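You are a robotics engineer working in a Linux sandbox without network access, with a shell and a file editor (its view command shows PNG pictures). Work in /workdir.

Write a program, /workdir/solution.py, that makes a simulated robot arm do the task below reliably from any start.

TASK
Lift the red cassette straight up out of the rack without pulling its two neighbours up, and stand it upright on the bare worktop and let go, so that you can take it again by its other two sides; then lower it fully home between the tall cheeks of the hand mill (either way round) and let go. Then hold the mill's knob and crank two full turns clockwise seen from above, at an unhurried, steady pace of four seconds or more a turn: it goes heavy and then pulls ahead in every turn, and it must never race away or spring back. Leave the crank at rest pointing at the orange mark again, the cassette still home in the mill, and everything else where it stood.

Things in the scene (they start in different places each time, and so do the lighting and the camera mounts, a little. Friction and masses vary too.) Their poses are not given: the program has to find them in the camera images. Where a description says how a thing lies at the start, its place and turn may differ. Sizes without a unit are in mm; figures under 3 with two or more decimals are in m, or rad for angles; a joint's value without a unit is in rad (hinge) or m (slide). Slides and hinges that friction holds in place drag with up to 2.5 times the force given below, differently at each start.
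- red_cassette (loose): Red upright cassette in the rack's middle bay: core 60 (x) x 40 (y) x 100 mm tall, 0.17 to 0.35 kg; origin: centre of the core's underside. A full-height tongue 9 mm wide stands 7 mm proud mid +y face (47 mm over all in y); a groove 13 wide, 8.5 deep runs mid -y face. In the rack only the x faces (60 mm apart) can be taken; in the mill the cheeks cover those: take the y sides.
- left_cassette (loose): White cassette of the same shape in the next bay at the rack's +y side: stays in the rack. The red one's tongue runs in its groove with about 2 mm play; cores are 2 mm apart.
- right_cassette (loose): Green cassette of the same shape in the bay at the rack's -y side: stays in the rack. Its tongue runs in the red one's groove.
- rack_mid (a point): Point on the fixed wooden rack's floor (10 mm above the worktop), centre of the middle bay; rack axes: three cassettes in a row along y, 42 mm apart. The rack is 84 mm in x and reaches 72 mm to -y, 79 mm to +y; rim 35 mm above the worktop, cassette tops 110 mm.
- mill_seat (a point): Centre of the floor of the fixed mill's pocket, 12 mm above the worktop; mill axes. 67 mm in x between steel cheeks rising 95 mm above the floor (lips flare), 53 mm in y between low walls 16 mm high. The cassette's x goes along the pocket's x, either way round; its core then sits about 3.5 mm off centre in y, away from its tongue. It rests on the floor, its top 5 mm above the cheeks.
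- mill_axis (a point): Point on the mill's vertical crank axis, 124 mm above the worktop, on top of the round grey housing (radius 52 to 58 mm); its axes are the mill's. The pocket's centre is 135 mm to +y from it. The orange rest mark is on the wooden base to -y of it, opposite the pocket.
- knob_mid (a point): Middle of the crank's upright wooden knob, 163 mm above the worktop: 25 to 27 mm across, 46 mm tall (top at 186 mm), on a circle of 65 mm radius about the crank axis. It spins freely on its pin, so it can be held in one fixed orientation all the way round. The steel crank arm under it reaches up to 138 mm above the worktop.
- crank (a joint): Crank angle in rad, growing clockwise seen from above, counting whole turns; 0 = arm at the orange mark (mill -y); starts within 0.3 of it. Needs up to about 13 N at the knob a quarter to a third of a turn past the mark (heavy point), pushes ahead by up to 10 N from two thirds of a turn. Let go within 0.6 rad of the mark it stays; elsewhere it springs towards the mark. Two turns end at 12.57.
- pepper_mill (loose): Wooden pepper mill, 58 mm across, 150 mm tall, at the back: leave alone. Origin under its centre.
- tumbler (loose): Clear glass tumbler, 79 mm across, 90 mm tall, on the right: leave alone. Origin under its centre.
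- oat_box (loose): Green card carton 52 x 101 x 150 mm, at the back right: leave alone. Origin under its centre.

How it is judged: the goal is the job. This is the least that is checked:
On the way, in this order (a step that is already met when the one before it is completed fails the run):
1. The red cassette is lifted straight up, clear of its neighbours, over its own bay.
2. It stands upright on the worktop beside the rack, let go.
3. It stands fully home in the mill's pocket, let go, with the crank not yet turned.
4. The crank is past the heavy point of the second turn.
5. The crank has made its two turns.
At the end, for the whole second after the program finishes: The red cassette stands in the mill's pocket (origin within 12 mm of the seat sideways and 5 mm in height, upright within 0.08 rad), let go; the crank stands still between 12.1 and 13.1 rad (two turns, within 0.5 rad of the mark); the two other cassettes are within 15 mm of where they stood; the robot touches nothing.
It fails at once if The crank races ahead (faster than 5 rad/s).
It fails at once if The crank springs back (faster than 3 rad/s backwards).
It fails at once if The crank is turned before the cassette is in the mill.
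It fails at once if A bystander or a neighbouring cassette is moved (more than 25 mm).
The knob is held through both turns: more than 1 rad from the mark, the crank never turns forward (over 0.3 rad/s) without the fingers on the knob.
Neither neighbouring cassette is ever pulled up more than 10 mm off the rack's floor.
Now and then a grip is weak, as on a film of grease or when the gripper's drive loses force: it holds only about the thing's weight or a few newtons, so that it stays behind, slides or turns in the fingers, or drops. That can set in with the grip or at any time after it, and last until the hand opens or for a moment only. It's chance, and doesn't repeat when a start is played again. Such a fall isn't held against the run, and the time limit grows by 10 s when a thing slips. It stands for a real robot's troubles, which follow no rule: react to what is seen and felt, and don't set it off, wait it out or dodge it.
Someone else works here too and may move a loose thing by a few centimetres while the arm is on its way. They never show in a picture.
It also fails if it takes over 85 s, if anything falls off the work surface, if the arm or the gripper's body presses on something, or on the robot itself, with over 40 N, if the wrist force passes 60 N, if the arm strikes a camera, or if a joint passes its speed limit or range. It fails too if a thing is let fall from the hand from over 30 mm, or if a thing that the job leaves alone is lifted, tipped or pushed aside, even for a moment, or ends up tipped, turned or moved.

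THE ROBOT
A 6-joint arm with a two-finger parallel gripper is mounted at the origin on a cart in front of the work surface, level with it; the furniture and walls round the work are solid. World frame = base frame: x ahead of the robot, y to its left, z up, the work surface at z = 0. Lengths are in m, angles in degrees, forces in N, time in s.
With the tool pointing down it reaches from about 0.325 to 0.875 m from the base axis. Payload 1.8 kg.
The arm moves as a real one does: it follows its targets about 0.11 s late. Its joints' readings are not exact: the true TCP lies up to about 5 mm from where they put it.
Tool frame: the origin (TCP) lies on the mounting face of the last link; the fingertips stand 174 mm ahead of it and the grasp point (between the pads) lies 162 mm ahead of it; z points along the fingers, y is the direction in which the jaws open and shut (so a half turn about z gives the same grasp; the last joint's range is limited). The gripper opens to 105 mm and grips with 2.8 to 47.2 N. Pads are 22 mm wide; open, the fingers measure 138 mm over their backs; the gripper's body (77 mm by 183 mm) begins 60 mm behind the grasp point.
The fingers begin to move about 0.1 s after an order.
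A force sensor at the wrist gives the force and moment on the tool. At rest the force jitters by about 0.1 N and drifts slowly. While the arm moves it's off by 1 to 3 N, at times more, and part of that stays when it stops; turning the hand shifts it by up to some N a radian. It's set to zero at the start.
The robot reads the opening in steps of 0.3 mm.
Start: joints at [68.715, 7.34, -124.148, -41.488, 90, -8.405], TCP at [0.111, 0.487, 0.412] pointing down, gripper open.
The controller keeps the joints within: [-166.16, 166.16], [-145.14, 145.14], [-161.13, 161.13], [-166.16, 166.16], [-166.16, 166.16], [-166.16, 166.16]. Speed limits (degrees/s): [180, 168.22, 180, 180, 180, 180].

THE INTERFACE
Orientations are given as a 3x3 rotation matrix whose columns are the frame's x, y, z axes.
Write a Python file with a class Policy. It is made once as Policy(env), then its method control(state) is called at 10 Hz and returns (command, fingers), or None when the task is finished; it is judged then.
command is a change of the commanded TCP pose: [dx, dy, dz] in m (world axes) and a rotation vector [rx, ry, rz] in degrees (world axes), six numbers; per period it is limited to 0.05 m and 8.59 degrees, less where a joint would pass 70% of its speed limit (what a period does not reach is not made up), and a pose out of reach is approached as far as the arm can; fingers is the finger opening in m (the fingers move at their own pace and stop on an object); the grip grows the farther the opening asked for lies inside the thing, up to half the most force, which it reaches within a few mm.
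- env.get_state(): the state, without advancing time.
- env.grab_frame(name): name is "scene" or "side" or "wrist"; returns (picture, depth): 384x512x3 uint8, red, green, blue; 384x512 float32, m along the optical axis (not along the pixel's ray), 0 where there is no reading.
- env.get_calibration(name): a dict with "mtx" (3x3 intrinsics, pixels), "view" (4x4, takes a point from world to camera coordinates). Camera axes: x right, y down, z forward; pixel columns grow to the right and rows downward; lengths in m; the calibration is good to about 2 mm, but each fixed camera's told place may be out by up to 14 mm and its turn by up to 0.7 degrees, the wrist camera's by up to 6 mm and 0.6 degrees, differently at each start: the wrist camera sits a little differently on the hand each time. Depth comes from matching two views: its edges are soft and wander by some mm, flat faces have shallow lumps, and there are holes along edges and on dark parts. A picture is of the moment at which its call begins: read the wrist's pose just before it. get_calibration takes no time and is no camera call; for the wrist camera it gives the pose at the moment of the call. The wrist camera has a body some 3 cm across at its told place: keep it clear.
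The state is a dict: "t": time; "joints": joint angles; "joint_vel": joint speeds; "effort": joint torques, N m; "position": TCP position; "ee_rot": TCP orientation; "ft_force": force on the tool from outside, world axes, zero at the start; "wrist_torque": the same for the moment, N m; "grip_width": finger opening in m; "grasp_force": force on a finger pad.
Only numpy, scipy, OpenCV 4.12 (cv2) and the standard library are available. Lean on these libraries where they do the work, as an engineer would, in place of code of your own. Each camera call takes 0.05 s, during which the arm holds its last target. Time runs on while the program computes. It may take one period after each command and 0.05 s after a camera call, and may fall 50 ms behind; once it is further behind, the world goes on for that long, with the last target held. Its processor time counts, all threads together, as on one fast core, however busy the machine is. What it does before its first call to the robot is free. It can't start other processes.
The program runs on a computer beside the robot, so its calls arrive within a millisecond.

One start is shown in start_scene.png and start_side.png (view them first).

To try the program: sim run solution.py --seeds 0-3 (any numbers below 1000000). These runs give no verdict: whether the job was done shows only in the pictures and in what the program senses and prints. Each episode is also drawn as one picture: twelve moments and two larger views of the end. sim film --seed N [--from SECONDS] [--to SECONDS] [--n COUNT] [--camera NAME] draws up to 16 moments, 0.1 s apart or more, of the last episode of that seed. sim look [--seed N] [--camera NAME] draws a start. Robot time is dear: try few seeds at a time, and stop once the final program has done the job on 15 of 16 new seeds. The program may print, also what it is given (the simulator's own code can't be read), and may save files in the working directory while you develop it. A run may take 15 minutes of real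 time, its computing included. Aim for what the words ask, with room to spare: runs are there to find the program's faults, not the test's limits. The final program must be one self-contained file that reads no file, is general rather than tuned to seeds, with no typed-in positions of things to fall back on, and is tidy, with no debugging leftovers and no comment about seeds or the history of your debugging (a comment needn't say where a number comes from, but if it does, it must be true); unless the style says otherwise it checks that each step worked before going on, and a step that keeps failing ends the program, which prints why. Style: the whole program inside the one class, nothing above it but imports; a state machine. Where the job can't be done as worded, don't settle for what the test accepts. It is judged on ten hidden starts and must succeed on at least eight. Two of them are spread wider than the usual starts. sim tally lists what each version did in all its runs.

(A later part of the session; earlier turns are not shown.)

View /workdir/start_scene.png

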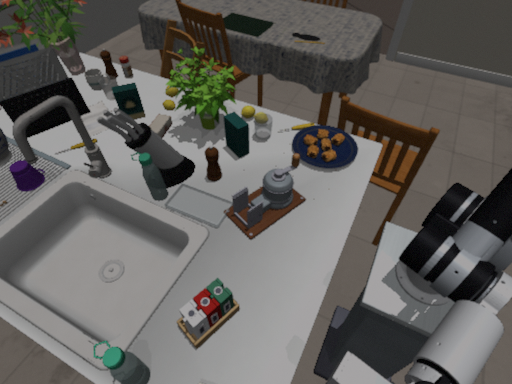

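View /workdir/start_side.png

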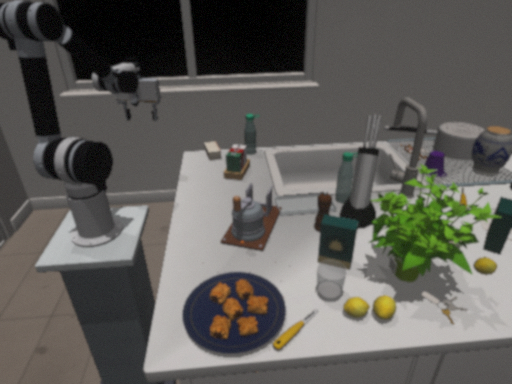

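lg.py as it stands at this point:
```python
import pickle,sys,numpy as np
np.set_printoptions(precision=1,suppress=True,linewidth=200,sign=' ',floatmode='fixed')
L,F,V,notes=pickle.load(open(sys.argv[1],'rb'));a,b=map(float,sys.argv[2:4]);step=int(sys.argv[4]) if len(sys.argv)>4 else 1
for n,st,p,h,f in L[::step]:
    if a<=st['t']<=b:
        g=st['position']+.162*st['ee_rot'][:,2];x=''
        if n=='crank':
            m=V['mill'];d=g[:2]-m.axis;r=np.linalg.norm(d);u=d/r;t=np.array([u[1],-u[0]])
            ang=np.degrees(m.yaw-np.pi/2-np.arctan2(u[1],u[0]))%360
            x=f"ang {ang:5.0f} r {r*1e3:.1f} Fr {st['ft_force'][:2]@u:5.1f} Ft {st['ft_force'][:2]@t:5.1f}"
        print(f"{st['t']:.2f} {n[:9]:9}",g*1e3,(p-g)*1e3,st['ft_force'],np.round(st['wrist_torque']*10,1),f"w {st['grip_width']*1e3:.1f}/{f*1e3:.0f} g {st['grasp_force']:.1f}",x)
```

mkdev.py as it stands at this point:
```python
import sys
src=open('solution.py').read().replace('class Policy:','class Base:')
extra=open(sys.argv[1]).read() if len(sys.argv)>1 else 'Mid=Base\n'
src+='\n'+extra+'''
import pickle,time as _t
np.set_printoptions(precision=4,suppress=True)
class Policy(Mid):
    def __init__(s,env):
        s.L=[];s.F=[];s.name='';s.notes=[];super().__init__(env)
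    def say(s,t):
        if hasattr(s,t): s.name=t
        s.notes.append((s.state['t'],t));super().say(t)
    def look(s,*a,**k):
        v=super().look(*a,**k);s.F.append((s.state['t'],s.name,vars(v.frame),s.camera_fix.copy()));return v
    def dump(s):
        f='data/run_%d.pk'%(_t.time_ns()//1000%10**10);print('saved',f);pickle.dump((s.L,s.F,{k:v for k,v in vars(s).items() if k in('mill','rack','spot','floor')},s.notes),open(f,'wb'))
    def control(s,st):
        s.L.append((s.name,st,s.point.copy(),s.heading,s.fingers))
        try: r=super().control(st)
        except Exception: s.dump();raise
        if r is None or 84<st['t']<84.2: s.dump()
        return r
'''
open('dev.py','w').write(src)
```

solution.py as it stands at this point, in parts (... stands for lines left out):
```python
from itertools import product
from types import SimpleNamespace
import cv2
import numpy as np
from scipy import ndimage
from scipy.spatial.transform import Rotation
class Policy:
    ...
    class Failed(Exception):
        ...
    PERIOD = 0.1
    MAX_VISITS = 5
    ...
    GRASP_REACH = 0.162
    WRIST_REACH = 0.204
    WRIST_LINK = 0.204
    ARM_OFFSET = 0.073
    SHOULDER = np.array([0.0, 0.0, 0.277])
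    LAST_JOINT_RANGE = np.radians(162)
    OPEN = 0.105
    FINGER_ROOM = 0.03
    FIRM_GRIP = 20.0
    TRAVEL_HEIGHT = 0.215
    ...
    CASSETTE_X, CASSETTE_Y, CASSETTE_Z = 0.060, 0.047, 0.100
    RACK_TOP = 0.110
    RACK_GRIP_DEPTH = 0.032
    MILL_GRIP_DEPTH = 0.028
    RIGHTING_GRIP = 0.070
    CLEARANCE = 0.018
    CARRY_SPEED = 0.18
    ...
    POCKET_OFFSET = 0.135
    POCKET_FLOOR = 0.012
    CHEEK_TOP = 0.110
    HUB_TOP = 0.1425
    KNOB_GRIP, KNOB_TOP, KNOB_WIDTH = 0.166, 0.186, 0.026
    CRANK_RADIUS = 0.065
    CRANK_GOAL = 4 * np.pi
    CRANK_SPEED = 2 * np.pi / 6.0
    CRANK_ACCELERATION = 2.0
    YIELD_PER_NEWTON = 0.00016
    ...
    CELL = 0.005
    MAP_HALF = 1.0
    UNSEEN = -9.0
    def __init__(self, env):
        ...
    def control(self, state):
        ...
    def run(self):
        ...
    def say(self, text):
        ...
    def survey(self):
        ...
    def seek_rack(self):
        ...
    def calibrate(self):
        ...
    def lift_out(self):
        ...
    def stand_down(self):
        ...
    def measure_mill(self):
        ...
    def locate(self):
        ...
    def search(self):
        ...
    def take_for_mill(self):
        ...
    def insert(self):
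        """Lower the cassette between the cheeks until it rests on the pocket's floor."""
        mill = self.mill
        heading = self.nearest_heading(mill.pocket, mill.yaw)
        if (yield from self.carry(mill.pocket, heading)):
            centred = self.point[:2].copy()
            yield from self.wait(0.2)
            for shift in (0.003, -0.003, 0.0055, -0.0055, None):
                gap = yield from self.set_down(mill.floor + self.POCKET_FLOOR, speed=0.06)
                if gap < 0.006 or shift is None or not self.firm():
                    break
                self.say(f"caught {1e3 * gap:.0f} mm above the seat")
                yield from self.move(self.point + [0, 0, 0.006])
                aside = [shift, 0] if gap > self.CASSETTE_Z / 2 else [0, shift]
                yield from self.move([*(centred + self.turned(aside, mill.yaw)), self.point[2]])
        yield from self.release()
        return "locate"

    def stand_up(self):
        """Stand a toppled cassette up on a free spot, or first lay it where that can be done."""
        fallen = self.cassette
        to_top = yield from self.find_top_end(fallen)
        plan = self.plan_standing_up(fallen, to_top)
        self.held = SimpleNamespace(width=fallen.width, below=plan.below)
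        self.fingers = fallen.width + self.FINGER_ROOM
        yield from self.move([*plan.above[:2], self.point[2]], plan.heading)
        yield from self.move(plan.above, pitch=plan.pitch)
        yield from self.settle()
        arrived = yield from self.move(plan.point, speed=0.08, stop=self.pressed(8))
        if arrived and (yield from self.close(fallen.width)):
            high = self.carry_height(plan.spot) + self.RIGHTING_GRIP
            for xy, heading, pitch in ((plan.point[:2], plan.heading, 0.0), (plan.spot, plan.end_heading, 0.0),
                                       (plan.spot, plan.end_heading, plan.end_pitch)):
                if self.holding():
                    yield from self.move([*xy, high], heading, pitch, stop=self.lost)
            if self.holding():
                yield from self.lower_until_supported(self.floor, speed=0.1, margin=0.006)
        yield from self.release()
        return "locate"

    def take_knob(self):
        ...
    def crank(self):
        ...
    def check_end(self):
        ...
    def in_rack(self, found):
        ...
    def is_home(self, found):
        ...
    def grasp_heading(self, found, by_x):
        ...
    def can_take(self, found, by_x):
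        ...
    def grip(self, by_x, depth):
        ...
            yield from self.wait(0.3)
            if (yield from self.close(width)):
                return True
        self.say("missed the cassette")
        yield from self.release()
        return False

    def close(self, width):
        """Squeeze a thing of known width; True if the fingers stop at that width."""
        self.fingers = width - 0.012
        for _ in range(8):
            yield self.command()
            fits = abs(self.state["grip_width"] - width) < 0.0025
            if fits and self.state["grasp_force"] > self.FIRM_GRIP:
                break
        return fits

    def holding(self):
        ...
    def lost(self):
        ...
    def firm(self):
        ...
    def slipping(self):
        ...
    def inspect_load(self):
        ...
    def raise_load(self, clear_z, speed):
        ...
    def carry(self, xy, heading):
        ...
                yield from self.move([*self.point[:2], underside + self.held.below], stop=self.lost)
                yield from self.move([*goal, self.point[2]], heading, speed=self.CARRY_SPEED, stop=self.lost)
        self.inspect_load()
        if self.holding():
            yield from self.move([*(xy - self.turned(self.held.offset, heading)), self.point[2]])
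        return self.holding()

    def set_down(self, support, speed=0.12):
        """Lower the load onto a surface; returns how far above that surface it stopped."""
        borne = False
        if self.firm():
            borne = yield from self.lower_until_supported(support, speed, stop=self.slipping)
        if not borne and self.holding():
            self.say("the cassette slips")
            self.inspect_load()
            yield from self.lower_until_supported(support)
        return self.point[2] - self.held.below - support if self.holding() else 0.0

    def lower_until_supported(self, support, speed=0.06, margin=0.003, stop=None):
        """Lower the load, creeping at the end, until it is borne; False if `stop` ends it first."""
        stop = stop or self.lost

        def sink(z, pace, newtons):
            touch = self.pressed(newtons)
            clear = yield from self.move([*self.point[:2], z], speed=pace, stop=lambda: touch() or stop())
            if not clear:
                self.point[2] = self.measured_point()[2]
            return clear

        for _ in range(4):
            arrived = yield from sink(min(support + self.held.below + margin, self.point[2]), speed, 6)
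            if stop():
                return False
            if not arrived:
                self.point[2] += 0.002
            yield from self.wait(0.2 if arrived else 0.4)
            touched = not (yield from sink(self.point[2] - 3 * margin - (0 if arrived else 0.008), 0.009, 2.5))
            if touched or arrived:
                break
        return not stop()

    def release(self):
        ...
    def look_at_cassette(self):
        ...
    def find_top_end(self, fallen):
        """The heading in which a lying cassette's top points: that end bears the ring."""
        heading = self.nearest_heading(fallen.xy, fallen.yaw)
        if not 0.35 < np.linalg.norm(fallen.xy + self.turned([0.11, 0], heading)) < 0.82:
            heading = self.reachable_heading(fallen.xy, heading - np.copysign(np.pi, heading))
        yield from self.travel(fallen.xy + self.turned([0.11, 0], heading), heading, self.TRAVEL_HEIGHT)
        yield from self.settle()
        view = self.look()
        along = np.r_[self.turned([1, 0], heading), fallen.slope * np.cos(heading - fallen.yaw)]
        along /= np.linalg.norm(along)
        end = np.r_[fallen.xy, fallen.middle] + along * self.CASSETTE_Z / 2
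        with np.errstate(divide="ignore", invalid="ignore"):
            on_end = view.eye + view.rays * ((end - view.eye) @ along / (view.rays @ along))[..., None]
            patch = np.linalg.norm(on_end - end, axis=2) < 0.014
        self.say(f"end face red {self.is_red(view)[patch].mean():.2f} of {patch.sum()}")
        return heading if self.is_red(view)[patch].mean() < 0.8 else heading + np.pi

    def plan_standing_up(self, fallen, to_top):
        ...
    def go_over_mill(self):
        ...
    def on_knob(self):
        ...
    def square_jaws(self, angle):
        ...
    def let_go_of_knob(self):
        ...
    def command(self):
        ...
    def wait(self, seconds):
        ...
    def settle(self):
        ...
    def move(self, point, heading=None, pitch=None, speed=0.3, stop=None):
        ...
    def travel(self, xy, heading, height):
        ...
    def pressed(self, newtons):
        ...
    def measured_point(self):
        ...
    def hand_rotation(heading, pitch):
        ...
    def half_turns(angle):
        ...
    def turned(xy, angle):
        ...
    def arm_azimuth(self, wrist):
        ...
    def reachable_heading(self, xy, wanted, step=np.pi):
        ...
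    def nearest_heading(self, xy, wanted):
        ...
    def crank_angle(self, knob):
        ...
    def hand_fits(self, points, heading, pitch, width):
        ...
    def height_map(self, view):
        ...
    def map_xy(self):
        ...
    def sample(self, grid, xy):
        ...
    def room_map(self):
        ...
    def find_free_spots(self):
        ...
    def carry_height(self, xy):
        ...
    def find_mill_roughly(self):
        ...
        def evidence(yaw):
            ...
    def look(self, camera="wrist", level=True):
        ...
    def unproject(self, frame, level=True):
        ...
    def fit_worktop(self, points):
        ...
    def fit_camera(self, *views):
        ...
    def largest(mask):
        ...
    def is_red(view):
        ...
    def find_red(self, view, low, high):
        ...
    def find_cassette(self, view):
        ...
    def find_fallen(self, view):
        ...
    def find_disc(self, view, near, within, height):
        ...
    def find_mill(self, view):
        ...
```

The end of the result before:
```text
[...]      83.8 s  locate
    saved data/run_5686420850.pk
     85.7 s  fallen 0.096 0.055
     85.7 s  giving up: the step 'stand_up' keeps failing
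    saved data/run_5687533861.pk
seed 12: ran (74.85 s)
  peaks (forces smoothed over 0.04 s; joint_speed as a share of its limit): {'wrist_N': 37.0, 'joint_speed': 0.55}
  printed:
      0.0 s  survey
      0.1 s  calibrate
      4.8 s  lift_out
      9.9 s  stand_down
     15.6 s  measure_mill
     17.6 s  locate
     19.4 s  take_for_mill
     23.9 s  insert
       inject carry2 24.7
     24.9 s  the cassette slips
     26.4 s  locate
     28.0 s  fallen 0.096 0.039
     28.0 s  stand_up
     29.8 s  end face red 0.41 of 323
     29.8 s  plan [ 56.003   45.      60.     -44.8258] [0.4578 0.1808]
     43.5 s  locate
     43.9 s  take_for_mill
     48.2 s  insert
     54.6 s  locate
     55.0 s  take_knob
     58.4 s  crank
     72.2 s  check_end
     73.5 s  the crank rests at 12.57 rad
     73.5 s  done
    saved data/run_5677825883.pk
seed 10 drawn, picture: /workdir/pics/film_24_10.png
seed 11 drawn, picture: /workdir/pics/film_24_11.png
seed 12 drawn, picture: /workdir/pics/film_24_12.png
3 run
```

```bash
cd /workdir; python3 lg.py data/run_5683167984.pk 33.2 35.3; python3 lg.py data/run_5687533861.pk 45.5 48;python3 ck.py data/run_5597145388.pk; python3 lg.py data/run_5597145388.pk 28 38 | awk '{print}' | sort -t'[' -k4 | awk 'NR%6==0'| sort -n | cut -c1-110; cp a.png c.png; python3 - <<'E'
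import pickle,numpy as np,cv2
ims=[]
L,F,V,_=pickle.load(open('data/run_5683167984.pk','rb'))
ims+=[f[2]['picture'] for f in F if 26<f[0]<42][:4]
L,F,V,_=pickle.load(open('data/run_5687533861.pk','rb'))
ims+=[f[2]['picture'] for f in F if 26<f[0]<44][:4]
while len(ims)<8: ims.append(ims[0]*0)
cv2.imwrite('a.png',np.vstack([np.hstack(ims[:4]),np.hstack(ims[4:8])])[...,::-1])
L,F,V,_=pickle.load(open('data/run_5597145388.pk','rb'))
i=np.argsort([-np.linalg.norm(l[1]['ft_force']) for l in L])[:5];print([(L[k][0],L[k][1]['t'],L[k][1]['ft_force']) for k in i])
E
```

View /workdir/a.png

View /workdir/c.png

```text
33.27 stand_up  [ 607.5  176.9   40.9] [-1.7 -5.3 -5.8] [-0.3  0.4 -0.0] [ 4.6 -1.5 -0.1] w 90.1/90 g 0.0 
33.37 stand_up  [ 605.9  172.3   36.0] [-1.0 -3.4 -3.8] [-0.6  0.2  0.3] [ 4.5 -1.5  0.0] w 90.1/90 g 0.0 
33.47 stand_up  [ 604.9  169.4   32.9] [-0.3 -1.3 -1.5] [ 0.1 -0.3  0.2] [ 4.5 -1.5 -0.0] w 90.1/90 g 0.0 
33.57 stand_up  [ 604.8  168.4   32.0] [-0.1 -0.3 -0.5] [ 0.1 -0.2 -0.2] [ 4.5 -1.4 -0.2] w 90.1/48 g 0.0 
33.67 stand_up  [ 604.9  168.5   32.1] [-0.2 -0.3 -0.6] [ 0.2 -0.2  0.1] [ 4.5 -1.4  0.0] w 78.3/48 g 0.0 
33.77 stand_up  [ 605.0  168.4   32.1] [-0.3 -0.3 -0.6] [-0.3 -0.1  0.3] [ 4.5 -0.7 -0.7] w 66.8/48 g 23.5 
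33.87 stand_up  [ 605.0  168.4   32.1] [-0.3 -0.3 -0.6] [-0.3 -0.3  0.2] [ 4.4 -0.7 -0.6] w 66.8/48 g 23.5 
33.97 stand_up  [ 605.0  168.4   32.1] [-0.3 -0.3 -0.6] [-0.4 -0.1  0.3] [ 4.5 -0.6 -0.7] w 66.8/48 g 23.5 
34.07 stand_up  [ 605.0  168.4   32.1] [-0.3 -0.3 -0.6] [-0.4 -0.2  0.2] [ 4.4 -0.7 -0.7] w 66.8/48 g 23.5 
34.17 stand_up  [ 605.0  168.4   32.1] [-0.3 -0.3 -0.6] [-0.3 -0.1  0.3] [ 4.3 -0.6 -0.7] w 66.8/48 g 23.5 
34.27 stand_up  [ 605.0  168.4   32.1] [-0.3 -0.3 -0.6] [-0.3 -0.2  0.3] [ 4.3 -0.7 -0.7] w 66.8/48 g 23.5 
34.37 stand_up  [ 605.0  168.4   32.1] [-0.3 -0.3 -0.6] [-0.3 -0.2  0.3] [ 4.3 -0.7 -0.7] w 66.8/90 g 23.5 
34.47 stand_up  [ 605.0  168.4   32.1] [-0.3 -0.3 -0.6] [ 0.1 -0.3 -0.1] [ 4.5 -1.5 -0.0] w 78.6/90 g 0.0 
34.57 stand_up  [ 605.0  168.4   32.1] [-0.3 -0.3 -0.6] [ 0.1 -0.3  0.1] [ 4.6 -1.3  0.0] w 88.5/90 g 0.0 
34.67 stand_up  [ 605.0  168.4   32.1] [-0.3 -0.3 -0.6] [ 0.0 -0.3 -0.0] [ 4.5 -1.4 -0.0] w 89.8/90 g 0.0 
34.77 stand_up  [ 605.0  168.4   32.1] [-0.3 -0.3  1.3] [ 0.1 -0.3  0.1] [ 4.6 -1.4 -0.0] w 89.8/90 g 0.0 
34.87 stand_up  [ 605.0  168.4   32.1] [-0.3 -0.3  9.1] [ 0.1 -0.5 -0.5] [ 4.8 -1.4 -0.1] w 90.1/90 g 0.0 
34.97 stand_up  [ 603.3  167.8   36.2] [  1.4   0.3  20.5] [-0.6  0.2 -1.7] [ 5.1 -1.6 -0.2] w 90.1/90 g 0.0 
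35.07 stand_up  [ 602.1  167.4   51.0] [  2.5   0.7  27.0] [-0.3  0.2 -0.6] [ 4.8 -1.6 -0.1] w 90.1/90 g 0.0 
35.17 stand_up  [ 600.6  166.9   71.6] [  4.1   1.3  29.7] [-1.4 -0.7 -0.4] [ 4.8 -1.5 -0.2] w 90.1/90 g 0.0 
35.27 stand_up  [ 600.7  166.9   95.1] [  4.0   1.2  29.5] [ 0.5  0.2 -0.3] [ 4.6 -1.5  0.0] w 90.1/90 g 0.0 
45.55 stand_up  [ 561.7  258.4   86.7] [ 0.5 -7.5 -6.5] [ 0.1 -0.4  0.7] [ 4.6  1.0  0.0] w 90.1/90 g 0.0 
45.65 stand_up  [ 562.9  257.7   83.6] [  0.2 -11.9  -8.6] [ 0.2  1.4  0.7] [ 4.7  1.0  0.1] w 90.1/90 g 0.0 
45.75 stand_up  [ 562.8  251.4   77.0] [  1.4 -10.7  -7.2] [-0.1 -0.1 -0.3] [ 4.7  1.1 -0.1] w 90.1/90 g 0.0 
45.85 stand_up  [ 563.7  244.2   70.9] [ 1.4 -8.5 -6.2] [ 0.2 -0.0 -0.5] [ 4.5  1.1  0.1] w 90.1/90 g 0.0 
45.95 stand_up  [ 565.0  237.7   65.5] [ 1.1 -7.0 -5.9] [-0.1  0.3  0.3] [ 4.6  1.0  0.1] w 90.1/90 g 0.0 
46.05 stand_up  [ 566.2  231.9   60.5] [ 0.9 -6.3 -6.0] [ 0.1  0.6  0.0] [ 4.6  0.9 -0.1] w 90.1/90 g 0.0 
46.15 stand_up  [ 567.3  226.5   55.4] [ 0.8 -5.9 -6.0] [ 0.6  0.1  0.5] [ 4.6  0.9 -0.0] w 90.1/90 g 0.0 
46.25 stand_up  [ 568.3  221.3   50.2] [ 0.9 -5.8 -6.0] [-0.3  0.1  0.8] [ 4.6  1.0 -0.0] w 90.1/90 g 0.0 
46.35 stand_up  [ 569.2  216.2   45.0] [ 0.9 -5.7 -6.0] [-0.1  0.1  0.4] [ 4.7  0.9 -0.0] w 90.1/90 g 0.0 
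46.45 stand_up  [ 570.1  211.2   39.9] [ 0.8 -5.0 -5.3] [-0.3  0.4 -0.2] [ 4.5  1.0  0.0] w 90.1/90 g 0.0 
46.55 stand_up  [ 570.8  206.8   35.2] [ 0.7 -3.2 -3.2] [-0.0  0.2 -0.0] [ 4.7  1.0 -0.1] w 90.1/90 g 0.0 
46.65 stand_up  [ 571.1  204.0   32.2] [ 0.5 -1.1 -0.9] [ 0.0  0.0  0.2] [ 4.6  0.9 -0.0] w 90.1/90 g 0.0 
46.75 stand_up  [ 571.5  203.2   31.5] [ 0.1 -0.2 -0.2] [ 0.0  0.2 -0.0] [ 4.7  1.0  0.1] w 90.1/48 g 0.0 
46.85 stand_up  [ 571.7  203.3   31.7] [-0.1 -0.3 -0.4] [-0.1  0.2  0.1] [ 4.6  1.0 -0.1] w 78.3/48 g 0.0 
46.95 stand_up  [ 571.7  203.2   31.7] [-0.1 -0.3 -0.4] [ 0.3  0.4  0.7] [ 4.0  0.1  0.8] w 66.5/48 g 23.3 
47.05 stand_up  [ 571.7  203.2   31.8] [-0.1 -0.3 -0.5] [ 0.3  0.2  0.1] [ 4.4  0.3  0.8] w 66.5/48 g 23.3 
47.15 stand_up  [ 571.7  203.2   31.8] [-0.1 -0.3 -0.5] [ 0.3  0.3  0.2] [ 4.3  0.2  0.8] w 66.5/48 g 23.3 
47.25 stand_up  [ 571.7  203.2   31.8] [-0.1 -0.3 -0.5] [ 0.4  0.3  0.3] [ 4.3  0.3  0.9] w 66.5/48 g 23.3 
47.35 stand_up  [ 571.7  203.2   31.8] [-0.1 -0.3 -0.5] [ 0.3  0.2  0.2] [ 4.4  0.2  0.9] w 66.5/48 g 23.3 
47.45 stand_up  [ 571.7  203.2   31.8] [-0.1 -0.3 -0.5] [ 0.2  0.2  0.1] [ 4.3  0.2  0.8] w 66.5/48 g 23.3 
47.55 stand_up  [ 571.7  203.2   31.8] [-0.1 -0.3 -0.5] [ 0.3  0.2  0.2] [ 4.3  0.3  0.9] w 66.5/90 g 23.3 
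47.65 stand_up  [ 571.7  203.2   31.8] [-0.1 -0.3 -0.5] [-0.2  0.5  0.2] [ 4.6  1.1  0.2] w 78.3/90 g 0.0 
47.75 stand_up  [ 571.7  203.2   31.7] [-0.1 -0.3 -0.4] [-0.1  0.4  0.3] [ 4.6  1.1  0.0] w 88.5/90 g 0.0 
47.85 stand_up  [ 571.7  203.2   31.8] [-0.1 -0.3 -0.5] [-0.1  0.4  0.2] [ 4.6  1.1  0.0] w 89.8/90 g 0.0 
47.95 stand_up  [ 571.7  203.2   31.7] [-0.1 -0.3  1.5] [-0.2  0.3  0.3] [ 4.6  1.0  0.0] w 89.8/90 g 0.0 
data/run_5597145388.pk centre-axis (mill frame) [ 1.98 -0.61] r 65.0 Fmax 40.2 Fr rms 10.6 ang -0.24..12.56 w 0.82..1.37  ming 23.6
0 max 40 rms 14.7  r 9.4 z 6.2
1 max 40 rms 16.1  r 11.5 z 6.9
28.10 insert    [ 576.5   76.1  106.4] [-1.0  0.3  2.3] [ 0.4 -0.4  1.8] [ 0.5 -2.1 -0.2] w 46.7/35 g 23.6 
28.20 insert    [ 575.7   76.1  106.5] [-0.2  0.3  2.3] [ 0.1 -0.4 -0.2] [ 0.1 -1.3 -0.1] w 46.7/35 g 23.6 
28.50 insert    [ 575.3   76.1  107.5] [ 0.1  0.3 -1.0] [-0.0 -0.4 -1.9] [-0.3 -0.1 -0.1] w 46.7/35 g 23.6 
29.70 insert    [ 574.5   77.7  109.9] [ 1.6  1.6 -7.2] [-0.4 -0.2 -2.0] [-0.2  0.2 -0.0] w 46.7/35 g 23.6 
29.80 insert    [ 576.1   78.6  106.6] [-0.0  0.7 -8.7] [-0.1 -0.3 -1.8] [-0.2 -0.3 -0.0] w 46.7/35 g 23.6 
30.60 insert    [ 577.4   79.5  107.6] [-1.3 -0.3 -2.4] [ 3.4 -1.9 -1.9] [-4.4 -9.2 -0.1] w 46.7/35 g 23.5 
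32.00 insert    [ 578.3   75.2  103.5] [-3.5 -1.7  3.1] [-1.7 -2.3 33.6] [ 3.1  3.4  0.4] w 46.7/35 g 23.7 
32.10 insert    [ 576.0   75.1  104.2] [-1.2 -1.6  2.4] [ 4.8  0.3  1.8] [  1.7 -13.3  -1.2] w 46.7/35 g 23.5 
32.60 insert    [ 574.2   75.0  105.0] [ 0.6 -1.6 -0.6] [ 5.4 -0.4 -1.7] [ -0.6 -14.1  -1.2] w 46.7/35 g 23.6 
33.00 insert    [ 574.5   75.0  104.4] [ 0.3 -1.5 -3.7] [ 2.8 -1.4  1.4] [-2.9 -7.4 -0.4] w 46.7/35 g 23.5 
34.10 insert    [ 577.9   81.2  104.9] [-1.2  0.6  1.5] [-0.3 -0.3 -1.8] [-0.2 -0.0  0.1] w 46.7/35 g 23.5 
35.10 insert    [ 579.4   82.2  104.2] [-2.8 -0.5  3.1] [-2.4 -0.6 10.4] [ 0.6  3.0  0.2] w 46.7/35 g 23.5 
35.50 insert    [ 574.5   76.3  110.5] [-0.3 -5.3 -1.7] [ 1.2 -1.0 -2.0] [-0.7 -4.5 -0.4] w 46.7/35 g 23.5 
36.20 insert    [ 574.3   71.1   93.3] [-0.0 -0.1 -0.6] [-0.2 -0.4 -1.9] [-0.3 -0.1  0.0] w 46.7/35 g 23.5 
37.60 insert    [ 573.4   71.0   89.4] [ 0.9 -0.0  8.7] [-0.1 -0.6 -0.3] [-0.3 -0.2 -0.0] w 77.0/77 g 0.0 
37.90 insert    [ 569.2   71.0  127.1] [ 5.0 -0.0 27.8] [-0.5 -0.4  1.2] [-0.3 -0.0 -0.0] w 77.0/77 g 0.0 
[('insert', 29.9, array([-21.70030782,  -4.62790527,  41.52020098])), ('insert', 30.0, array([-20.43406177,  -4.70084445,  39.49690462])), ('insert', 33.9, array([-17.79195741,  -2.54271645,  37.19321899])), ('crank', 53.5, array([-28.11560152,  10.69921498,  26.61597265])), ('crank', 47.5, array([-27.12773501,  10.17576185,  26.87750044]))]
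```

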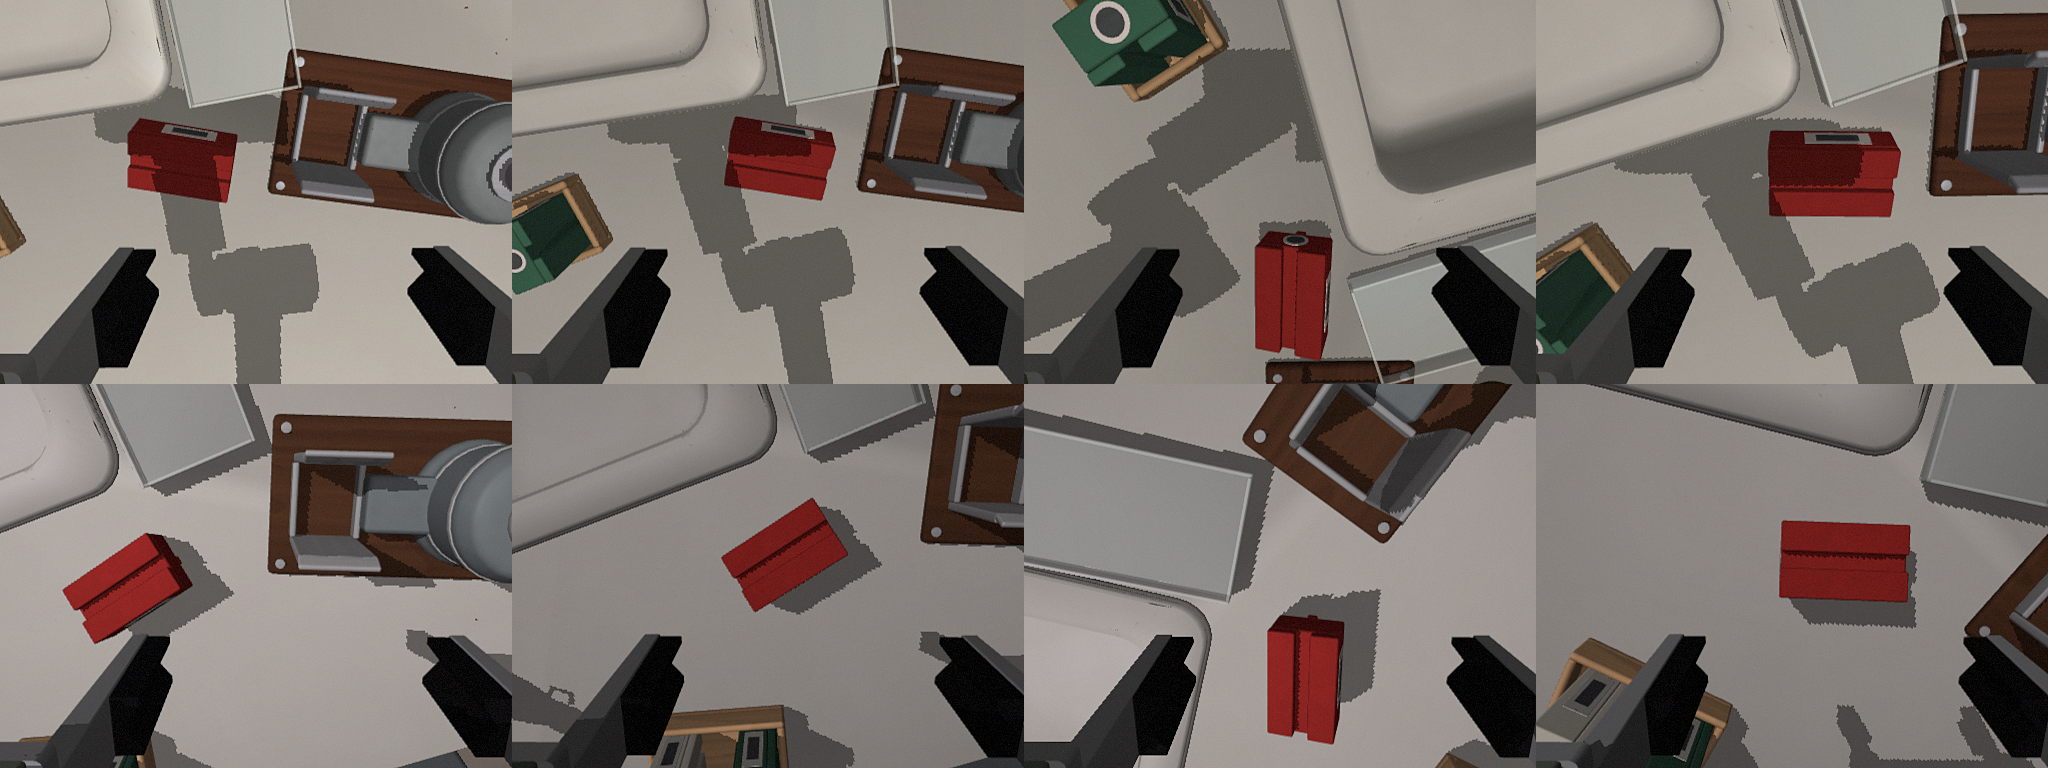

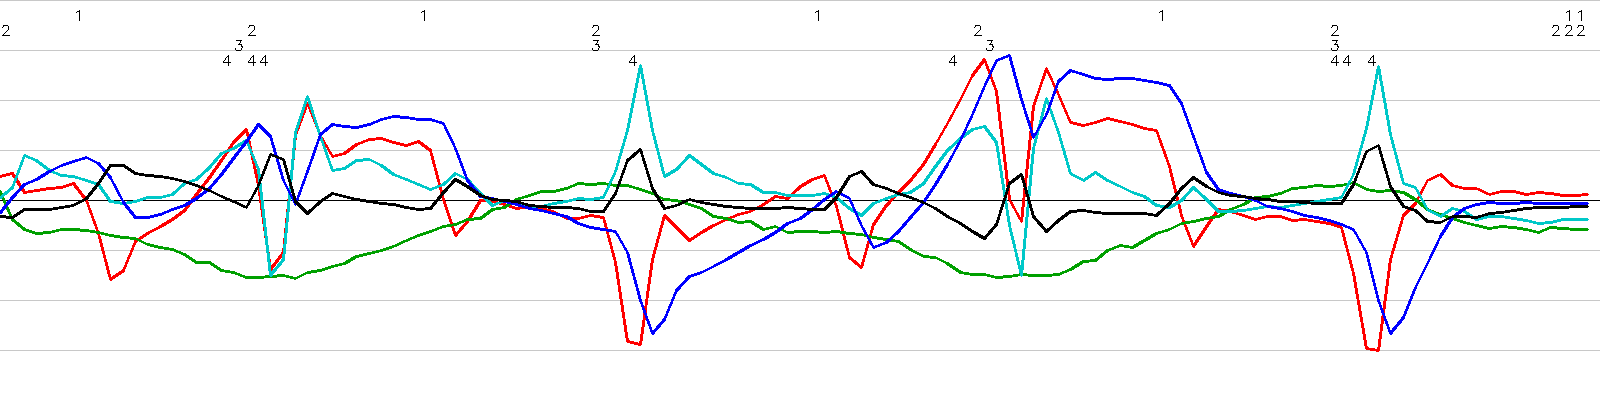

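```bash
cd /workdir; python3 - <<'E'
exec(open('ed.py').read())
rep("def close(self, width):","def close(self, width, slack=0.0025):")
rep('''- width) < 0.0025''','''- width) < slack''')
rep("self.close(fallen.width)","self.close(fallen.width, slack=0.011 if fallen.width == self.CASSETTE_X else 0.005)")
rep('''        if arrived and (yield from self.close(fallen.width, slack=0.011 if fallen.width == self.CASSETTE_X else 0.005)):
''','''        # Lying on its tongue, the cassette is rolled a little and is gripped by two edges.
        if arrived and (yield from self.close(fallen.width, slack=0.011)):
''')
rep('''            arrived = yield from sink(min(support + self.held.below + margin, self.point[2]), speed, 6)
''','''            z = support + self.held.below
            arrived = ((yield from sink(min(z + 0.021, self.point[2]), speed, 6))
                       and (yield from sink(min(z + margin, self.point[2]), 0.025, 5)))
''')
rep("self.POCKET_FLOOR, speed=0.06)","self.POCKET_FLOOR, speed=0.07)")
rep("def set_down(self, support, speed=0.12)","def set_down(self, support, speed=0.14)")
import re
for k in ('plan ','end face red','fallen '): s=re.sub(r'\n +self.say\(f"%s.*'%k,'',s)
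save()
E
t(){ sed "s/PLANX/$1/" x2.py > x3.py; python3 mkdev.py x3.py; cp dev.py dev_$2.py; sim run dev_$2.py --seeds $2; }
t "('carry2','wall')" 11;  t "('carry1',)" 8 ; t "('carry1',)" 13
```

```bash
cd /workdir; sed -n 1,520p solution.py
```

```text
seed 11: ran (83.45 s)
  peaks (forces smoothed over 0.04 s; joint_speed as a share of its limit): {'wrist_N': 36.46, 'joint_speed': 0.56}
  printed:
      0.0 s  survey
      0.1 s  calibrate
      4.7 s  lift_out
      9.8 s  stand_down
     15.9 s  measure_mill
     17.8 s  locate
     19.6 s  take_for_mill
       inject wall 19.55
     24.1 s  insert
       inject carry2 25.0
     25.2 s  the cassette slips
     26.6 s  locate
     28.3 s  stand_up
     45.2 s  locate
     47.1 s  take_for_mill
     51.4 s  insert
     56.9 s  caught 16 mm above the seat
     59.2 s  caught 16 mm above the seat
     62.9 s  locate
     63.3 s  take_knob
     66.7 s  crank
     80.8 s  check_end
     82.1 s  the crank rests at 12.58 rad
     82.1 s  done
    saved data/run_5789222836.pk
seed 11 drawn, picture: /workdir/pics/film_25_11.png
1 run
seed 8: ran (66.35 s)
  peaks (forces smoothed over 0.04 s; joint_speed as a share of its limit): {'wrist_N': 38.25, 'joint_speed': 0.55}
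  printed:
      0.0 s  survey
      0.1 s  calibrate
      4.8 s  lift_out
      9.9 s  stand_down
       inject carry1 11.05
     11.2 s  the cassette slips
     12.7 s  measure_mill
     14.9 s  locate
     17.8 s  stand_up
     33.9 s  locate
     34.3 s  take_for_mill
     38.6 s  insert
     45.8 s  locate
     46.2 s  take_knob
     49.6 s  crank
     63.7 s  check_end
     65.0 s  the crank rests at 12.58 rad
     65.0 s  done
    saved data/run_5844847851.pk
seed 8 drawn, picture: /workdir/pics/film_26_8.png
1 run
seed 13: ran (20.75 s, 0.05 s of it while the program computed)
  peaks (forces smoothed over 0.04 s; joint_speed as a share of its limit): {'wrist_N': 3.16, 'joint_speed': 0.47}
  printed:
      0.0 s  survey
      0.1 s  calibrate
      4.9 s  lift_out
     10.0 s  stand_down
       inject carry1 11.15
     11.3 s  the cassette slips
     12.8 s  measure_mill
     14.9 s  locate
     17.6 s  stand_up
     19.4 s  giving up: the cassette has toppled where the hand has no room to take it
    saved data/run_5871112978.pk
seed 13 drawn, picture: /workdir/pics/film_27_13.png
1 run
```

```text
from itertools import product
from types import SimpleNamespace

import cv2
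import numpy as np
from scipy import ndimage
from scipy.spatial.transform import Rotation


class Policy:
    """Moves the red cassette from the rack into the hand mill and cranks two turns.

    A state machine: every state is a generator that yields one command per control
    period and returns the name of the next state. The usual course is

        survey, calibrate, lift_out, stand_down, measure_mill, locate,
        take_for_mill, insert, locate, take_knob, crank, check_end.

    `locate` looks at the cassette whenever it is out of the hand and chooses the next
    step from what it sees, so it is also the way back after a slip or a drop.

    Lengths are in m, angles in rad. The hand's pose is kept as its grasp point, the
    heading of the tool's x axis and its pitch about the jaw axis (0 = pointing down).
    A `z` is in the arm's frame; a `height` is above the worktop as the camera sees it.
    """

    class Failed(Exception):
        """The job cannot go on."""

    PERIOD = 0.1
    MAX_VISITS = 5

    # Arm and hand.
    GRASP_REACH = 0.162
    WRIST_REACH = 0.204
    WRIST_LINK = 0.204
    ARM_OFFSET = 0.073
    SHOULDER = np.array([0.0, 0.0, 0.277])
    LAST_JOINT_RANGE = np.radians(162)
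    OPEN = 0.105
    FINGER_ROOM = 0.03
    FIRM_GRIP = 20.0
    TRAVEL_HEIGHT = 0.215

    # Cassettes.
    CASSETTE_X, CASSETTE_Y, CASSETTE_Z = 0.060, 0.047, 0.100
    RACK_TOP = 0.110
    RACK_GRIP_DEPTH = 0.032
    MILL_GRIP_DEPTH = 0.028
    RIGHTING_GRIP = 0.070
    CLEARANCE = 0.018
    CARRY_SPEED = 0.18

    # Mill.
    POCKET_OFFSET = 0.135
    POCKET_FLOOR = 0.012
    CHEEK_TOP = 0.110
    HUB_TOP = 0.1425
    KNOB_GRIP, KNOB_TOP, KNOB_WIDTH = 0.166, 0.186, 0.026
    CRANK_RADIUS = 0.065
    CRANK_GOAL = 4 * np.pi
    CRANK_SPEED = 2 * np.pi / 6.0
    CRANK_ACCELERATION = 2.0
    YIELD_PER_NEWTON = 0.00016

    # Height map of the worktop.
    CELL = 0.005
    MAP_HALF = 1.0
    UNSEEN = -9.0

    def __init__(self, env):
        self.env = env
        self.state = env.get_state()
        rot = self.state["ee_rot"]
        self.sent = (self.state["position"].copy(), rot.copy())
        self.point = self.measured_point()
        self.heading = np.arctan2(rot[1, 0], rot[0, 0])
        self.pitch = 0.0
        self.fingers = self.OPEN
        self.camera_fix = np.eye(4)
        self.map_corner = np.full(2, -self.MAP_HALF)
        self.floor = 0.0
        self.heights = self.rack = self.rack_on_map = self.mill = self.spot = None
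        self.cassette = self.held = self.force_zero = None
        self.mill_measured = self.has_stood = False
        self.crank_turned = 0.0
        self.machine = self.run()

    def control(self, state):
        self.state = state
        return next(self.machine, None)

    def run(self):
        name, visits = "survey", {}
        try:
            while name != "done":
                visits[name] = visits.get(name, 0) + 1
                if visits[name] > self.MAX_VISITS * (2 if name == "locate" else 1):
                    raise self.Failed(f"the step '{name}' keeps failing")
                self.say(name)
                name = yield from getattr(self, name)()
            self.say("done")
        except self.Failed as why:
            self.say(f"giving up: {why}")

    def say(self, text):
        print(f"{self.state['t']:5.1f} s  {text}")

    # ------------------------------------------------------------------ states

    def survey(self):
        """Map the worktop and find the mill and the rack roughly, in the scene camera."""
        yield self.command()
        view = self.look("scene")
        self.heights = self.height_map(view)
        self.rack = self.rack_on_map = self.find_red(view, self.RACK_TOP - 0.015, self.RACK_TOP + 0.015)
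        self.mill = self.find_mill_roughly()
        if self.mill is None:
            return "survey"
        return "seek_rack" if self.rack is None else "calibrate"

    def seek_rack(self):
        """Swing the hand a step towards the mill and look for the rack with the wrist camera."""
        xy = self.turned(self.point[:2] * 0.55 / np.linalg.norm(self.point[:2]), -0.3)
        yield from self.move([*xy, 0.3], self.arm_azimuth(xy))
        yield from self.settle()
        self.rack = self.find_red(self.look(), self.RACK_TOP - 0.015, self.RACK_TOP + 0.015)
        return "seek_rack" if self.rack is None else "calibrate"

    def calibrate(self):
        """Correct the wrist camera's mounting from two looks at the red cassette."""
        self.camera_fix = np.eye(4)
        yield from self.move([*self.rack, self.TRAVEL_HEIGHT], self.arm_azimuth(self.rack))
        yield from self.wait(0.4)
        first = self.look()
        found = self.find_cassette(first)
        if found is None:
            xy = self.find_red(first, self.RACK_TOP - 0.015, self.RACK_TOP + 0.015)
            self.rack = self.rack if xy is None else xy
            return "calibrate"
        heading = self.reachable_heading(found.xy, found.yaw - np.pi / 2)
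        yield from self.move(self.point, heading if abs(heading - self.heading) > 1.2 else self.heading + 1.5)
        yield from self.wait(0.4)
        second = self.look()
        self.cassette = self.fit_camera(first, second)
        if self.cassette is None:
            return "calibrate"
        self.rack = self.cassette.xy
        self.floor = self.cassette.z - self.cassette.height
        if self.rack_on_map is not None:
            self.map_corner += np.clip(self.rack - self.rack_on_map, -0.02, 0.02)
        close_up = self.height_map(self.unproject(second.frame))
        self.heights[(self.heights == self.UNSEEN) & (abs(close_up) < 0.004)] = 0
        self.spot = self.find_free_spots()[0]
        return "lift_out"

    def lift_out(self):
        """Take the cassette, by its x faces if they are free, and draw it straight up."""
        by_x = self.in_rack(self.cassette) or self.can_take(self.cassette, by_x=True)
        if not (yield from self.grip(by_x, self.RACK_GRIP_DEPTH)):
            return "locate"
        if not (yield from self.raise_load(self.carry_height(self.spot), speed=0.07)):
            return "locate"
        return "stand_down"

    def stand_down(self):
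        """Stand the cassette on the free spot of the worktop and let go."""
        if (yield from self.carry(self.spot, self.heading)):
            yield from self.set_down(self.floor)
        yield from self.release()
        return "locate" if self.mill_measured else "measure_mill"

    def measure_mill(self):
        """Measure the crank axis and the pocket with the wrist camera."""
        yield from self.go_over_mill()
        found = [mill for mill in (self.find_mill(self.look()) for _ in range(3)) if mill is not None]
        if not found:
            return "measure_mill"
        self.mill = SimpleNamespace(**{key: np.mean([vars(mill)[key] for mill in found], axis=0)
                                       for key in vars(found[0])})
        self.mill_measured = True
        return "locate"

    def locate(self):
        """Look at the cassette and choose the next step from where and how it is."""
        view = yield from self.look_at_cassette()
        found = self.find_cassette(view)
        if found is None:
            fallen = self.find_fallen(view)
            if fallen is None:
                return "search"
            self.cassette = fallen
            return "stand_up"
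        self.cassette = found
        if self.in_rack(found):
            return "lift_out"
        if not self.mill_measured:
            return "measure_mill"
        if abs(found.height - self.CASSETTE_Z) < 0.004 and found.tilt < 0.05:
            self.has_stood = True
        if self.has_stood and self.is_home(found):
            return "take_knob"
        return "take_for_mill" if self.has_stood and self.can_take(found, by_x=False) else "lift_out"

    def search(self):
        """Find a cassette that is not where it was expected, in any camera."""
        yield from self.move([*self.point[:2], self.floor + 0.3])
        yield from self.wait(0.3)
        for camera in ("wrist", "scene", "side"):
            xy = self.find_red(self.look(camera), 0.02, 0.24)
            if xy is not None:
                self.cassette = SimpleNamespace(xy=xy, yaw=self.heading)
                return "locate"
        yield from self.move([*self.spot, self.point[2]], self.nearest_heading(self.spot, self.heading + np.pi / 2))
        return "search"

    def take_for_mill(self):
        """Take the cassette by its tongue and groove sides and lift it above the cheeks."""
        if not (yield from self.grip(False, self.MILL_GRIP_DEPTH)):
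            return "locate"
        if not (yield from self.raise_load(self.carry_height(self.mill.pocket), speed=0.15)):
            return "locate"
        return "insert"

    def insert(self):
        """Lower the cassette between the cheeks until it rests on the pocket's floor."""
        mill = self.mill
        heading = self.nearest_heading(mill.pocket, mill.yaw)
        if (yield from self.carry(mill.pocket, heading)):
            centred = self.point[:2].copy()
            yield from self.wait(0.2)
            for shift in (0.003, -0.003, 0.0055, -0.0055, None):
                gap = yield from self.set_down(mill.floor + self.POCKET_FLOOR, speed=0.07)
                if gap < 0.006 or shift is None or not self.firm():
                    break
                self.say(f"caught {1e3 * gap:.0f} mm above the seat")
                yield from self.move(self.point + [0, 0, 0.006])
                aside = [shift, 0] if gap > self.CASSETTE_Z / 2 else [0, shift]
                yield from self.move([*(centred + self.turned(aside, mill.yaw)), self.point[2]])
        yield from self.release()
        return "locate"

    def stand_up(self):
        """Stand a toppled cassette up on a free spot, or first lay it where that can be done."""
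        fallen = self.cassette
        to_top = yield from self.find_top_end(fallen)
        plan = self.plan_standing_up(fallen, to_top)
        self.held = SimpleNamespace(width=fallen.width, below=plan.below)
        self.fingers = fallen.width + self.FINGER_ROOM
        yield from self.move([*plan.above[:2], self.point[2]], plan.heading)
        yield from self.move(plan.above, pitch=plan.pitch)
        yield from self.settle()
        arrived = yield from self.move(plan.point, speed=0.08, stop=self.pressed(8))
        # Lying on its tongue, the cassette is rolled a little and is gripped by two edges.
        if arrived and (yield from self.close(fallen.width, slack=0.011)):
            high = self.carry_height(plan.spot) + self.RIGHTING_GRIP
            for xy, heading, pitch in ((plan.point[:2], plan.heading, 0.0), (plan.spot, plan.end_heading, 0.0),
                                       (plan.spot, plan.end_heading, plan.end_pitch)):
                if self.holding():
                    yield from self.move([*xy, high], heading, pitch, stop=self.lost)
            if self.holding():
                yield from self.lower_until_supported(self.floor, speed=0.1, margin=0.006)
        yield from self.release()
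        return "locate"

    def take_knob(self):
        """Close the fingers on the knob, with the jaws square to the crank's heavy stretch."""
        mill = self.mill
        self.fingers = self.KNOB_WIDTH + self.FINGER_ROOM
        yield from self.travel(mill.knob, self.reachable_heading(mill.axis, mill.yaw), self.KNOB_TOP + 0.055)
        yield from self.settle()
        knob = self.find_disc(self.look(), mill.axis, 0.09, self.KNOB_TOP)
        if knob is None:
            mill.knob = mill.axis
            return "take_knob"
        mill.knob = knob
        self.crank_turned = self.crank_angle(knob)
        yield from self.move([*knob, self.point[2] - 0.025])
        if (yield from self.move([*knob, mill.floor + self.KNOB_GRIP], speed=0.08, stop=self.pressed(10))):
            yield from self.wait(0.3)
            self.force_zero = self.state["ft_force"].copy()
            self.held = SimpleNamespace(width=self.KNOB_WIDTH)
            if (yield from self.close(self.KNOB_WIDTH)):
                return "crank"
        yield from self.let_go_of_knob()
        return "take_knob"

    def crank(self):
        """Carry the knob round at an even pace, refining the axis from the path it forces.

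        With a weak grip the jaws are kept square to the knob's way, so that they push it
        rather than drag it, until the next mark, where it is safe to take it afresh.
        """
        centre, doubt = self.mill.axis.copy(), 0.002 ** 2 * np.eye(2)
        angle = self.crank_angle(self.measured_point()[:2])
        goal, speed, weak = self.CRANK_GOAL, 0.0, False
        z, give = self.point[2], np.zeros(2)
        while angle < goal and self.on_knob():
            if not weak and not self.firm():
                self.say("the grip on the knob is weak")
                weak = True
                goal = min(goal, 2 * np.pi * np.ceil((angle - 0.45) / (2 * np.pi)))
            cruise = self.CRANK_SPEED if not weak or self.square_jaws(angle) else 0.0
            change = self.CRANK_ACCELERATION * self.PERIOD
            braking = np.sqrt(2 * self.CRANK_ACCELERATION * max(goal - angle, 0))
            speed = min(np.clip(cruise, speed - 2 * change, speed + change), braking)
            angle += speed * self.PERIOD
            arm = self.measured_point()[:2] - centre
            radius = np.linalg.norm(arm)
            arm /= radius
            gain = doubt @ arm / (arm @ doubt @ arm + 0.001 ** 2)
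            centre += gain * (radius - self.CRANK_RADIUS)
            doubt += 0.0001 ** 2 * np.eye(2) - np.outer(gain, arm @ doubt)
            force = self.state["ft_force"] - self.force_zero
            give += 0.3 * (self.YIELD_PER_NEWTON * np.array([force[:2] @ arm, force[2]]) - give)
            self.point = np.r_[centre + self.turned([0, -self.CRANK_RADIUS - give[0]], self.mill.yaw - angle),
                               z + give[1]]
            self.crank_turned = angle
            yield self.command()
        yield from self.wait(0.3)
        self.mill.knob = self.point[:2].copy()
        yield from self.let_go_of_knob()
        return "check_end" if angle > self.CRANK_GOAL - 0.5 else "take_knob"

    def check_end(self):
        """See that the crank rests at the mark and the cassette is still home."""
        yield from self.go_over_mill()
        view = self.look()
        knob, found = self.find_disc(view, self.mill.axis, 0.09, self.KNOB_TOP), self.find_cassette(view)
        if knob is None or found is None:
            return "check_end"
        self.mill.knob, self.crank_turned = knob, self.crank_angle(knob)
        self.say(f"the crank rests at {self.crank_turned:.2f} rad")
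        if not self.is_home(found):
            self.cassette = found
            return "locate"
        return "take_knob" if self.crank_turned < self.CRANK_GOAL - 0.2 else "done"

    # ------------------------------------------------------------------ handling

    def in_rack(self, found):
        return np.linalg.norm(found.xy - self.rack) < 0.015

    def is_home(self, found):
        return (np.linalg.norm(found.xy - self.mill.pocket) < 0.008 and found.tilt < 0.05
                and abs(found.height - self.POCKET_FLOOR - self.CASSETTE_Z) < 0.004)

    def grasp_heading(self, found, by_x):
        """In the rack the camera is kept on the mill's side; elsewhere the hand turns least."""
        if self.in_rack(found):
            return self.reachable_heading(found.xy, found.yaw - np.pi / 2)
        return self.nearest_heading(found.xy, found.yaw + by_x * np.pi / 2)

    def can_take(self, found, by_x):
        """Whether there is room for the fingers on one pair of the cassette's sides."""
        if np.linalg.norm(found.xy - self.mill.pocket) < 0.02:
            return not by_x
        heading = self.grasp_heading(found, by_x)
        point = np.r_[found.xy, found.z - self.RACK_GRIP_DEPTH]
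        return self.hand_fits(point[None], heading, 0.0, self.CASSETTE_X if by_x else self.CASSETTE_Y)[0]

    def grip(self, by_x, depth):
        """Come down over the standing cassette and close on it; True if it is in hand."""
        width = self.CASSETTE_X if by_x else self.CASSETTE_Y
        self.held = SimpleNamespace(width=width, below=self.CASSETTE_Z - depth, offset=np.zeros(2))
        self.fingers = width + self.FINGER_ROOM
        found = self.cassette
        for _ in range(3):
            heading = self.grasp_heading(found, by_x)
            if np.linalg.norm(found.xy - self.point[:2]) > 0.02 or abs(heading - self.heading) > 0.3:
                yield from self.move([*found.xy, max(self.point[2], found.z + 0.03)], heading)
            yield from self.move([*found.xy, found.z + 0.03], heading)
            yield from self.settle()
            found = self.find_cassette(self.look())
            if found is None:
                return False
            self.cassette = found
            if np.linalg.norm(found.xy - self.point[:2]) < 0.004:
                break
        heading = self.grasp_heading(found, by_x)
        point, pitch = np.r_[found.xy, found.z - depth], 0.0
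        if found.tilt > 0.06:
            point[:2] -= depth * found.axis[:2]
            pitch = np.arctan2(self.turned(found.axis[:2], -heading)[0], found.axis[2])
        yield from self.move(point - (depth + 0.03) * self.hand_rotation(heading, pitch)[:, 2], heading, pitch)
        if (yield from self.move(point, speed=0.09, stop=self.pressed(8))):
            yield from self.wait(0.3)
            if (yield from self.close(width)):
                return True
        self.say("missed the cassette")
        yield from self.release()
        return False

    def close(self, width, slack=0.0025):
        """Squeeze a thing of known width; True if the fingers stop at that width."""
        self.fingers = width - 0.012
        for _ in range(8):
            yield self.command()
            fits = abs(self.state["grip_width"] - width) < slack
            if fits and self.state["grasp_force"] > self.FIRM_GRIP:
                break
        return fits

    def holding(self):
        return self.state["grip_width"] > self.held.width - 0.008

    def lost(self):
        return not self.holding()

    def firm(self):
        return self.holding() and self.state["grasp_force"] > self.FIRM_GRIP

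    def slipping(self):
        return not self.firm()

    def inspect_load(self):
        """Measure how the cassette sits in the hand; True if it is firmly and squarely held."""
        found = self.find_cassette(self.look(level=False)) if self.holding() else None
        if found is None:
            return False
        self.held.offset = self.turned(found.xy - found.hand[:2], -self.heading)
        self.held.below = self.CASSETTE_Z - (found.z - found.hand[2])
        return self.firm() and self.held.below < self.CASSETTE_Z - 0.014 and (found.tilt < 0.06 or self.pitch != 0)

    def raise_load(self, clear_z, speed):
        """Lift straight up until the load's underside is at clear_z; else put it back."""
        xy, support = self.point[:2].copy(), self.point[2] - self.held.below
        clear_z = max(clear_z, support + self.CLEARANCE)
        for _ in range(4):
            yield from self.move([*xy, clear_z + self.held.below], speed=speed, stop=self.slipping)
            yield self.command()
            if not self.inspect_load():
                break
            if self.pitch != 0:
                yield from self.move(self.point, pitch=0.0)
            elif self.point[2] - self.held.below > clear_z - 0.004:
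                return True
        self.say("the cassette slips")
        if self.holding() and self.point[2] - self.held.below > support + 0.004:
            yield from self.lower_until_supported(support)
        yield from self.release()
        return False

    def carry(self, xy, heading):
        """Carry the load level to above xy; False if it was dropped or put down on the way."""
        underside = self.point[2] - self.held.below
        goal = xy - self.turned(self.held.offset, heading)
        if not (yield from self.move([*goal, self.point[2]], heading, speed=self.CARRY_SPEED, stop=self.slipping)):
            self.say("the cassette slips")
            yield self.command()
            if not self.inspect_load() and self.holding() and self.sample(self.room_map(), self.point[:2]) > 0.05:
                yield from self.lower_until_supported(self.floor)
                return False
            if self.holding():
                yield from self.move([*self.point[:2], underside + self.held.below], stop=self.lost)
                yield from self.move([*goal, self.point[2]], heading, speed=self.CARRY_SPEED, stop=self.lost)
        self.inspect_load()
        if self.holding():
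            yield from self.move([*(xy - self.turned(self.held.offset, heading)), self.point[2]])
        return self.holding()

    def set_down(self, support, speed=0.14):
        """Lower the load onto a surface; returns how far above that surface it stopped."""
        borne = False
        if self.firm():
            borne = yield from self.lower_until_supported(support, speed, stop=self.slipping)
        if not borne and self.holding():
            self.say("the cassette slips")
            self.inspect_load()
            yield from self.lower_until_supported(support)
        return self.point[2] - self.held.below - support if self.holding() else 0.0

    def lower_until_supported(self, support, speed=0.06, margin=0.003, stop=None):
        """Lower the load, creeping at the end, until it is borne; False if `stop` ends it first."""
        stop = stop or self.lost

        def sink(z, pace, newtons):
            touch = self.pressed(newtons)
            clear = yield from self.move([*self.point[:2], z], speed=pace, stop=lambda: touch() or stop())
            if not clear:
                self.point[2] = self.measured_point()[2]
            return clear

        for _ in range(4):
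            z = support + self.held.below
            arrived = ((yield from sink(min(z + 0.021, self.point[2]), speed, 6))
                       and (yield from sink(min(z + margin, self.point[2]), 0.025, 5)))
            if stop():
                return False
            if not arrived:
                self.point[2] += 0.002
            yield from self.wait(0.2 if arrived else 0.4)
            touched = not (yield from sink(self.point[2] - 3 * margin - (0 if arrived else 0.008), 0.009, 2.5))
            if touched or arrived:
                break
        return not stop()

    def release(self):
        """Open the fingers and rise clear of the cassette."""
        self.cassette = SimpleNamespace(xy=self.point[:2].copy(), yaw=self.heading)
        if self.held.width == self.CASSETTE_X and not self.in_rack(self.cassette):
            self.cassette.yaw += np.pi / 2
        self.fingers = self.held.width + self.FINGER_ROOM
        yield from self.wait(0.4)
        yield from self.move([*self.point[:2], max(self.point[2] + 0.06, self.floor + self.TRAVEL_HEIGHT)], speed=0.25)
        if self.pitch != 0:
            yield from self.move(self.point, pitch=0.0)

    def look_at_cassette(self):
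        """A wrist view from above where the cassette should be, or is then seen to be."""
        xy = self.cassette.xy
        heading = self.nearest_heading(xy, self.cassette.yaw)
        self.fingers = self.OPEN
        for _ in range(2):
            yield from self.travel(xy, heading, max(self.TRAVEL_HEIGHT, self.point[2] - self.floor))
            yield from self.settle()
            view = self.look()
            xy = self.find_red(view, 0.02, 0.24)
            if xy is None or np.linalg.norm(xy - self.point[:2]) < 0.05:
                break
```

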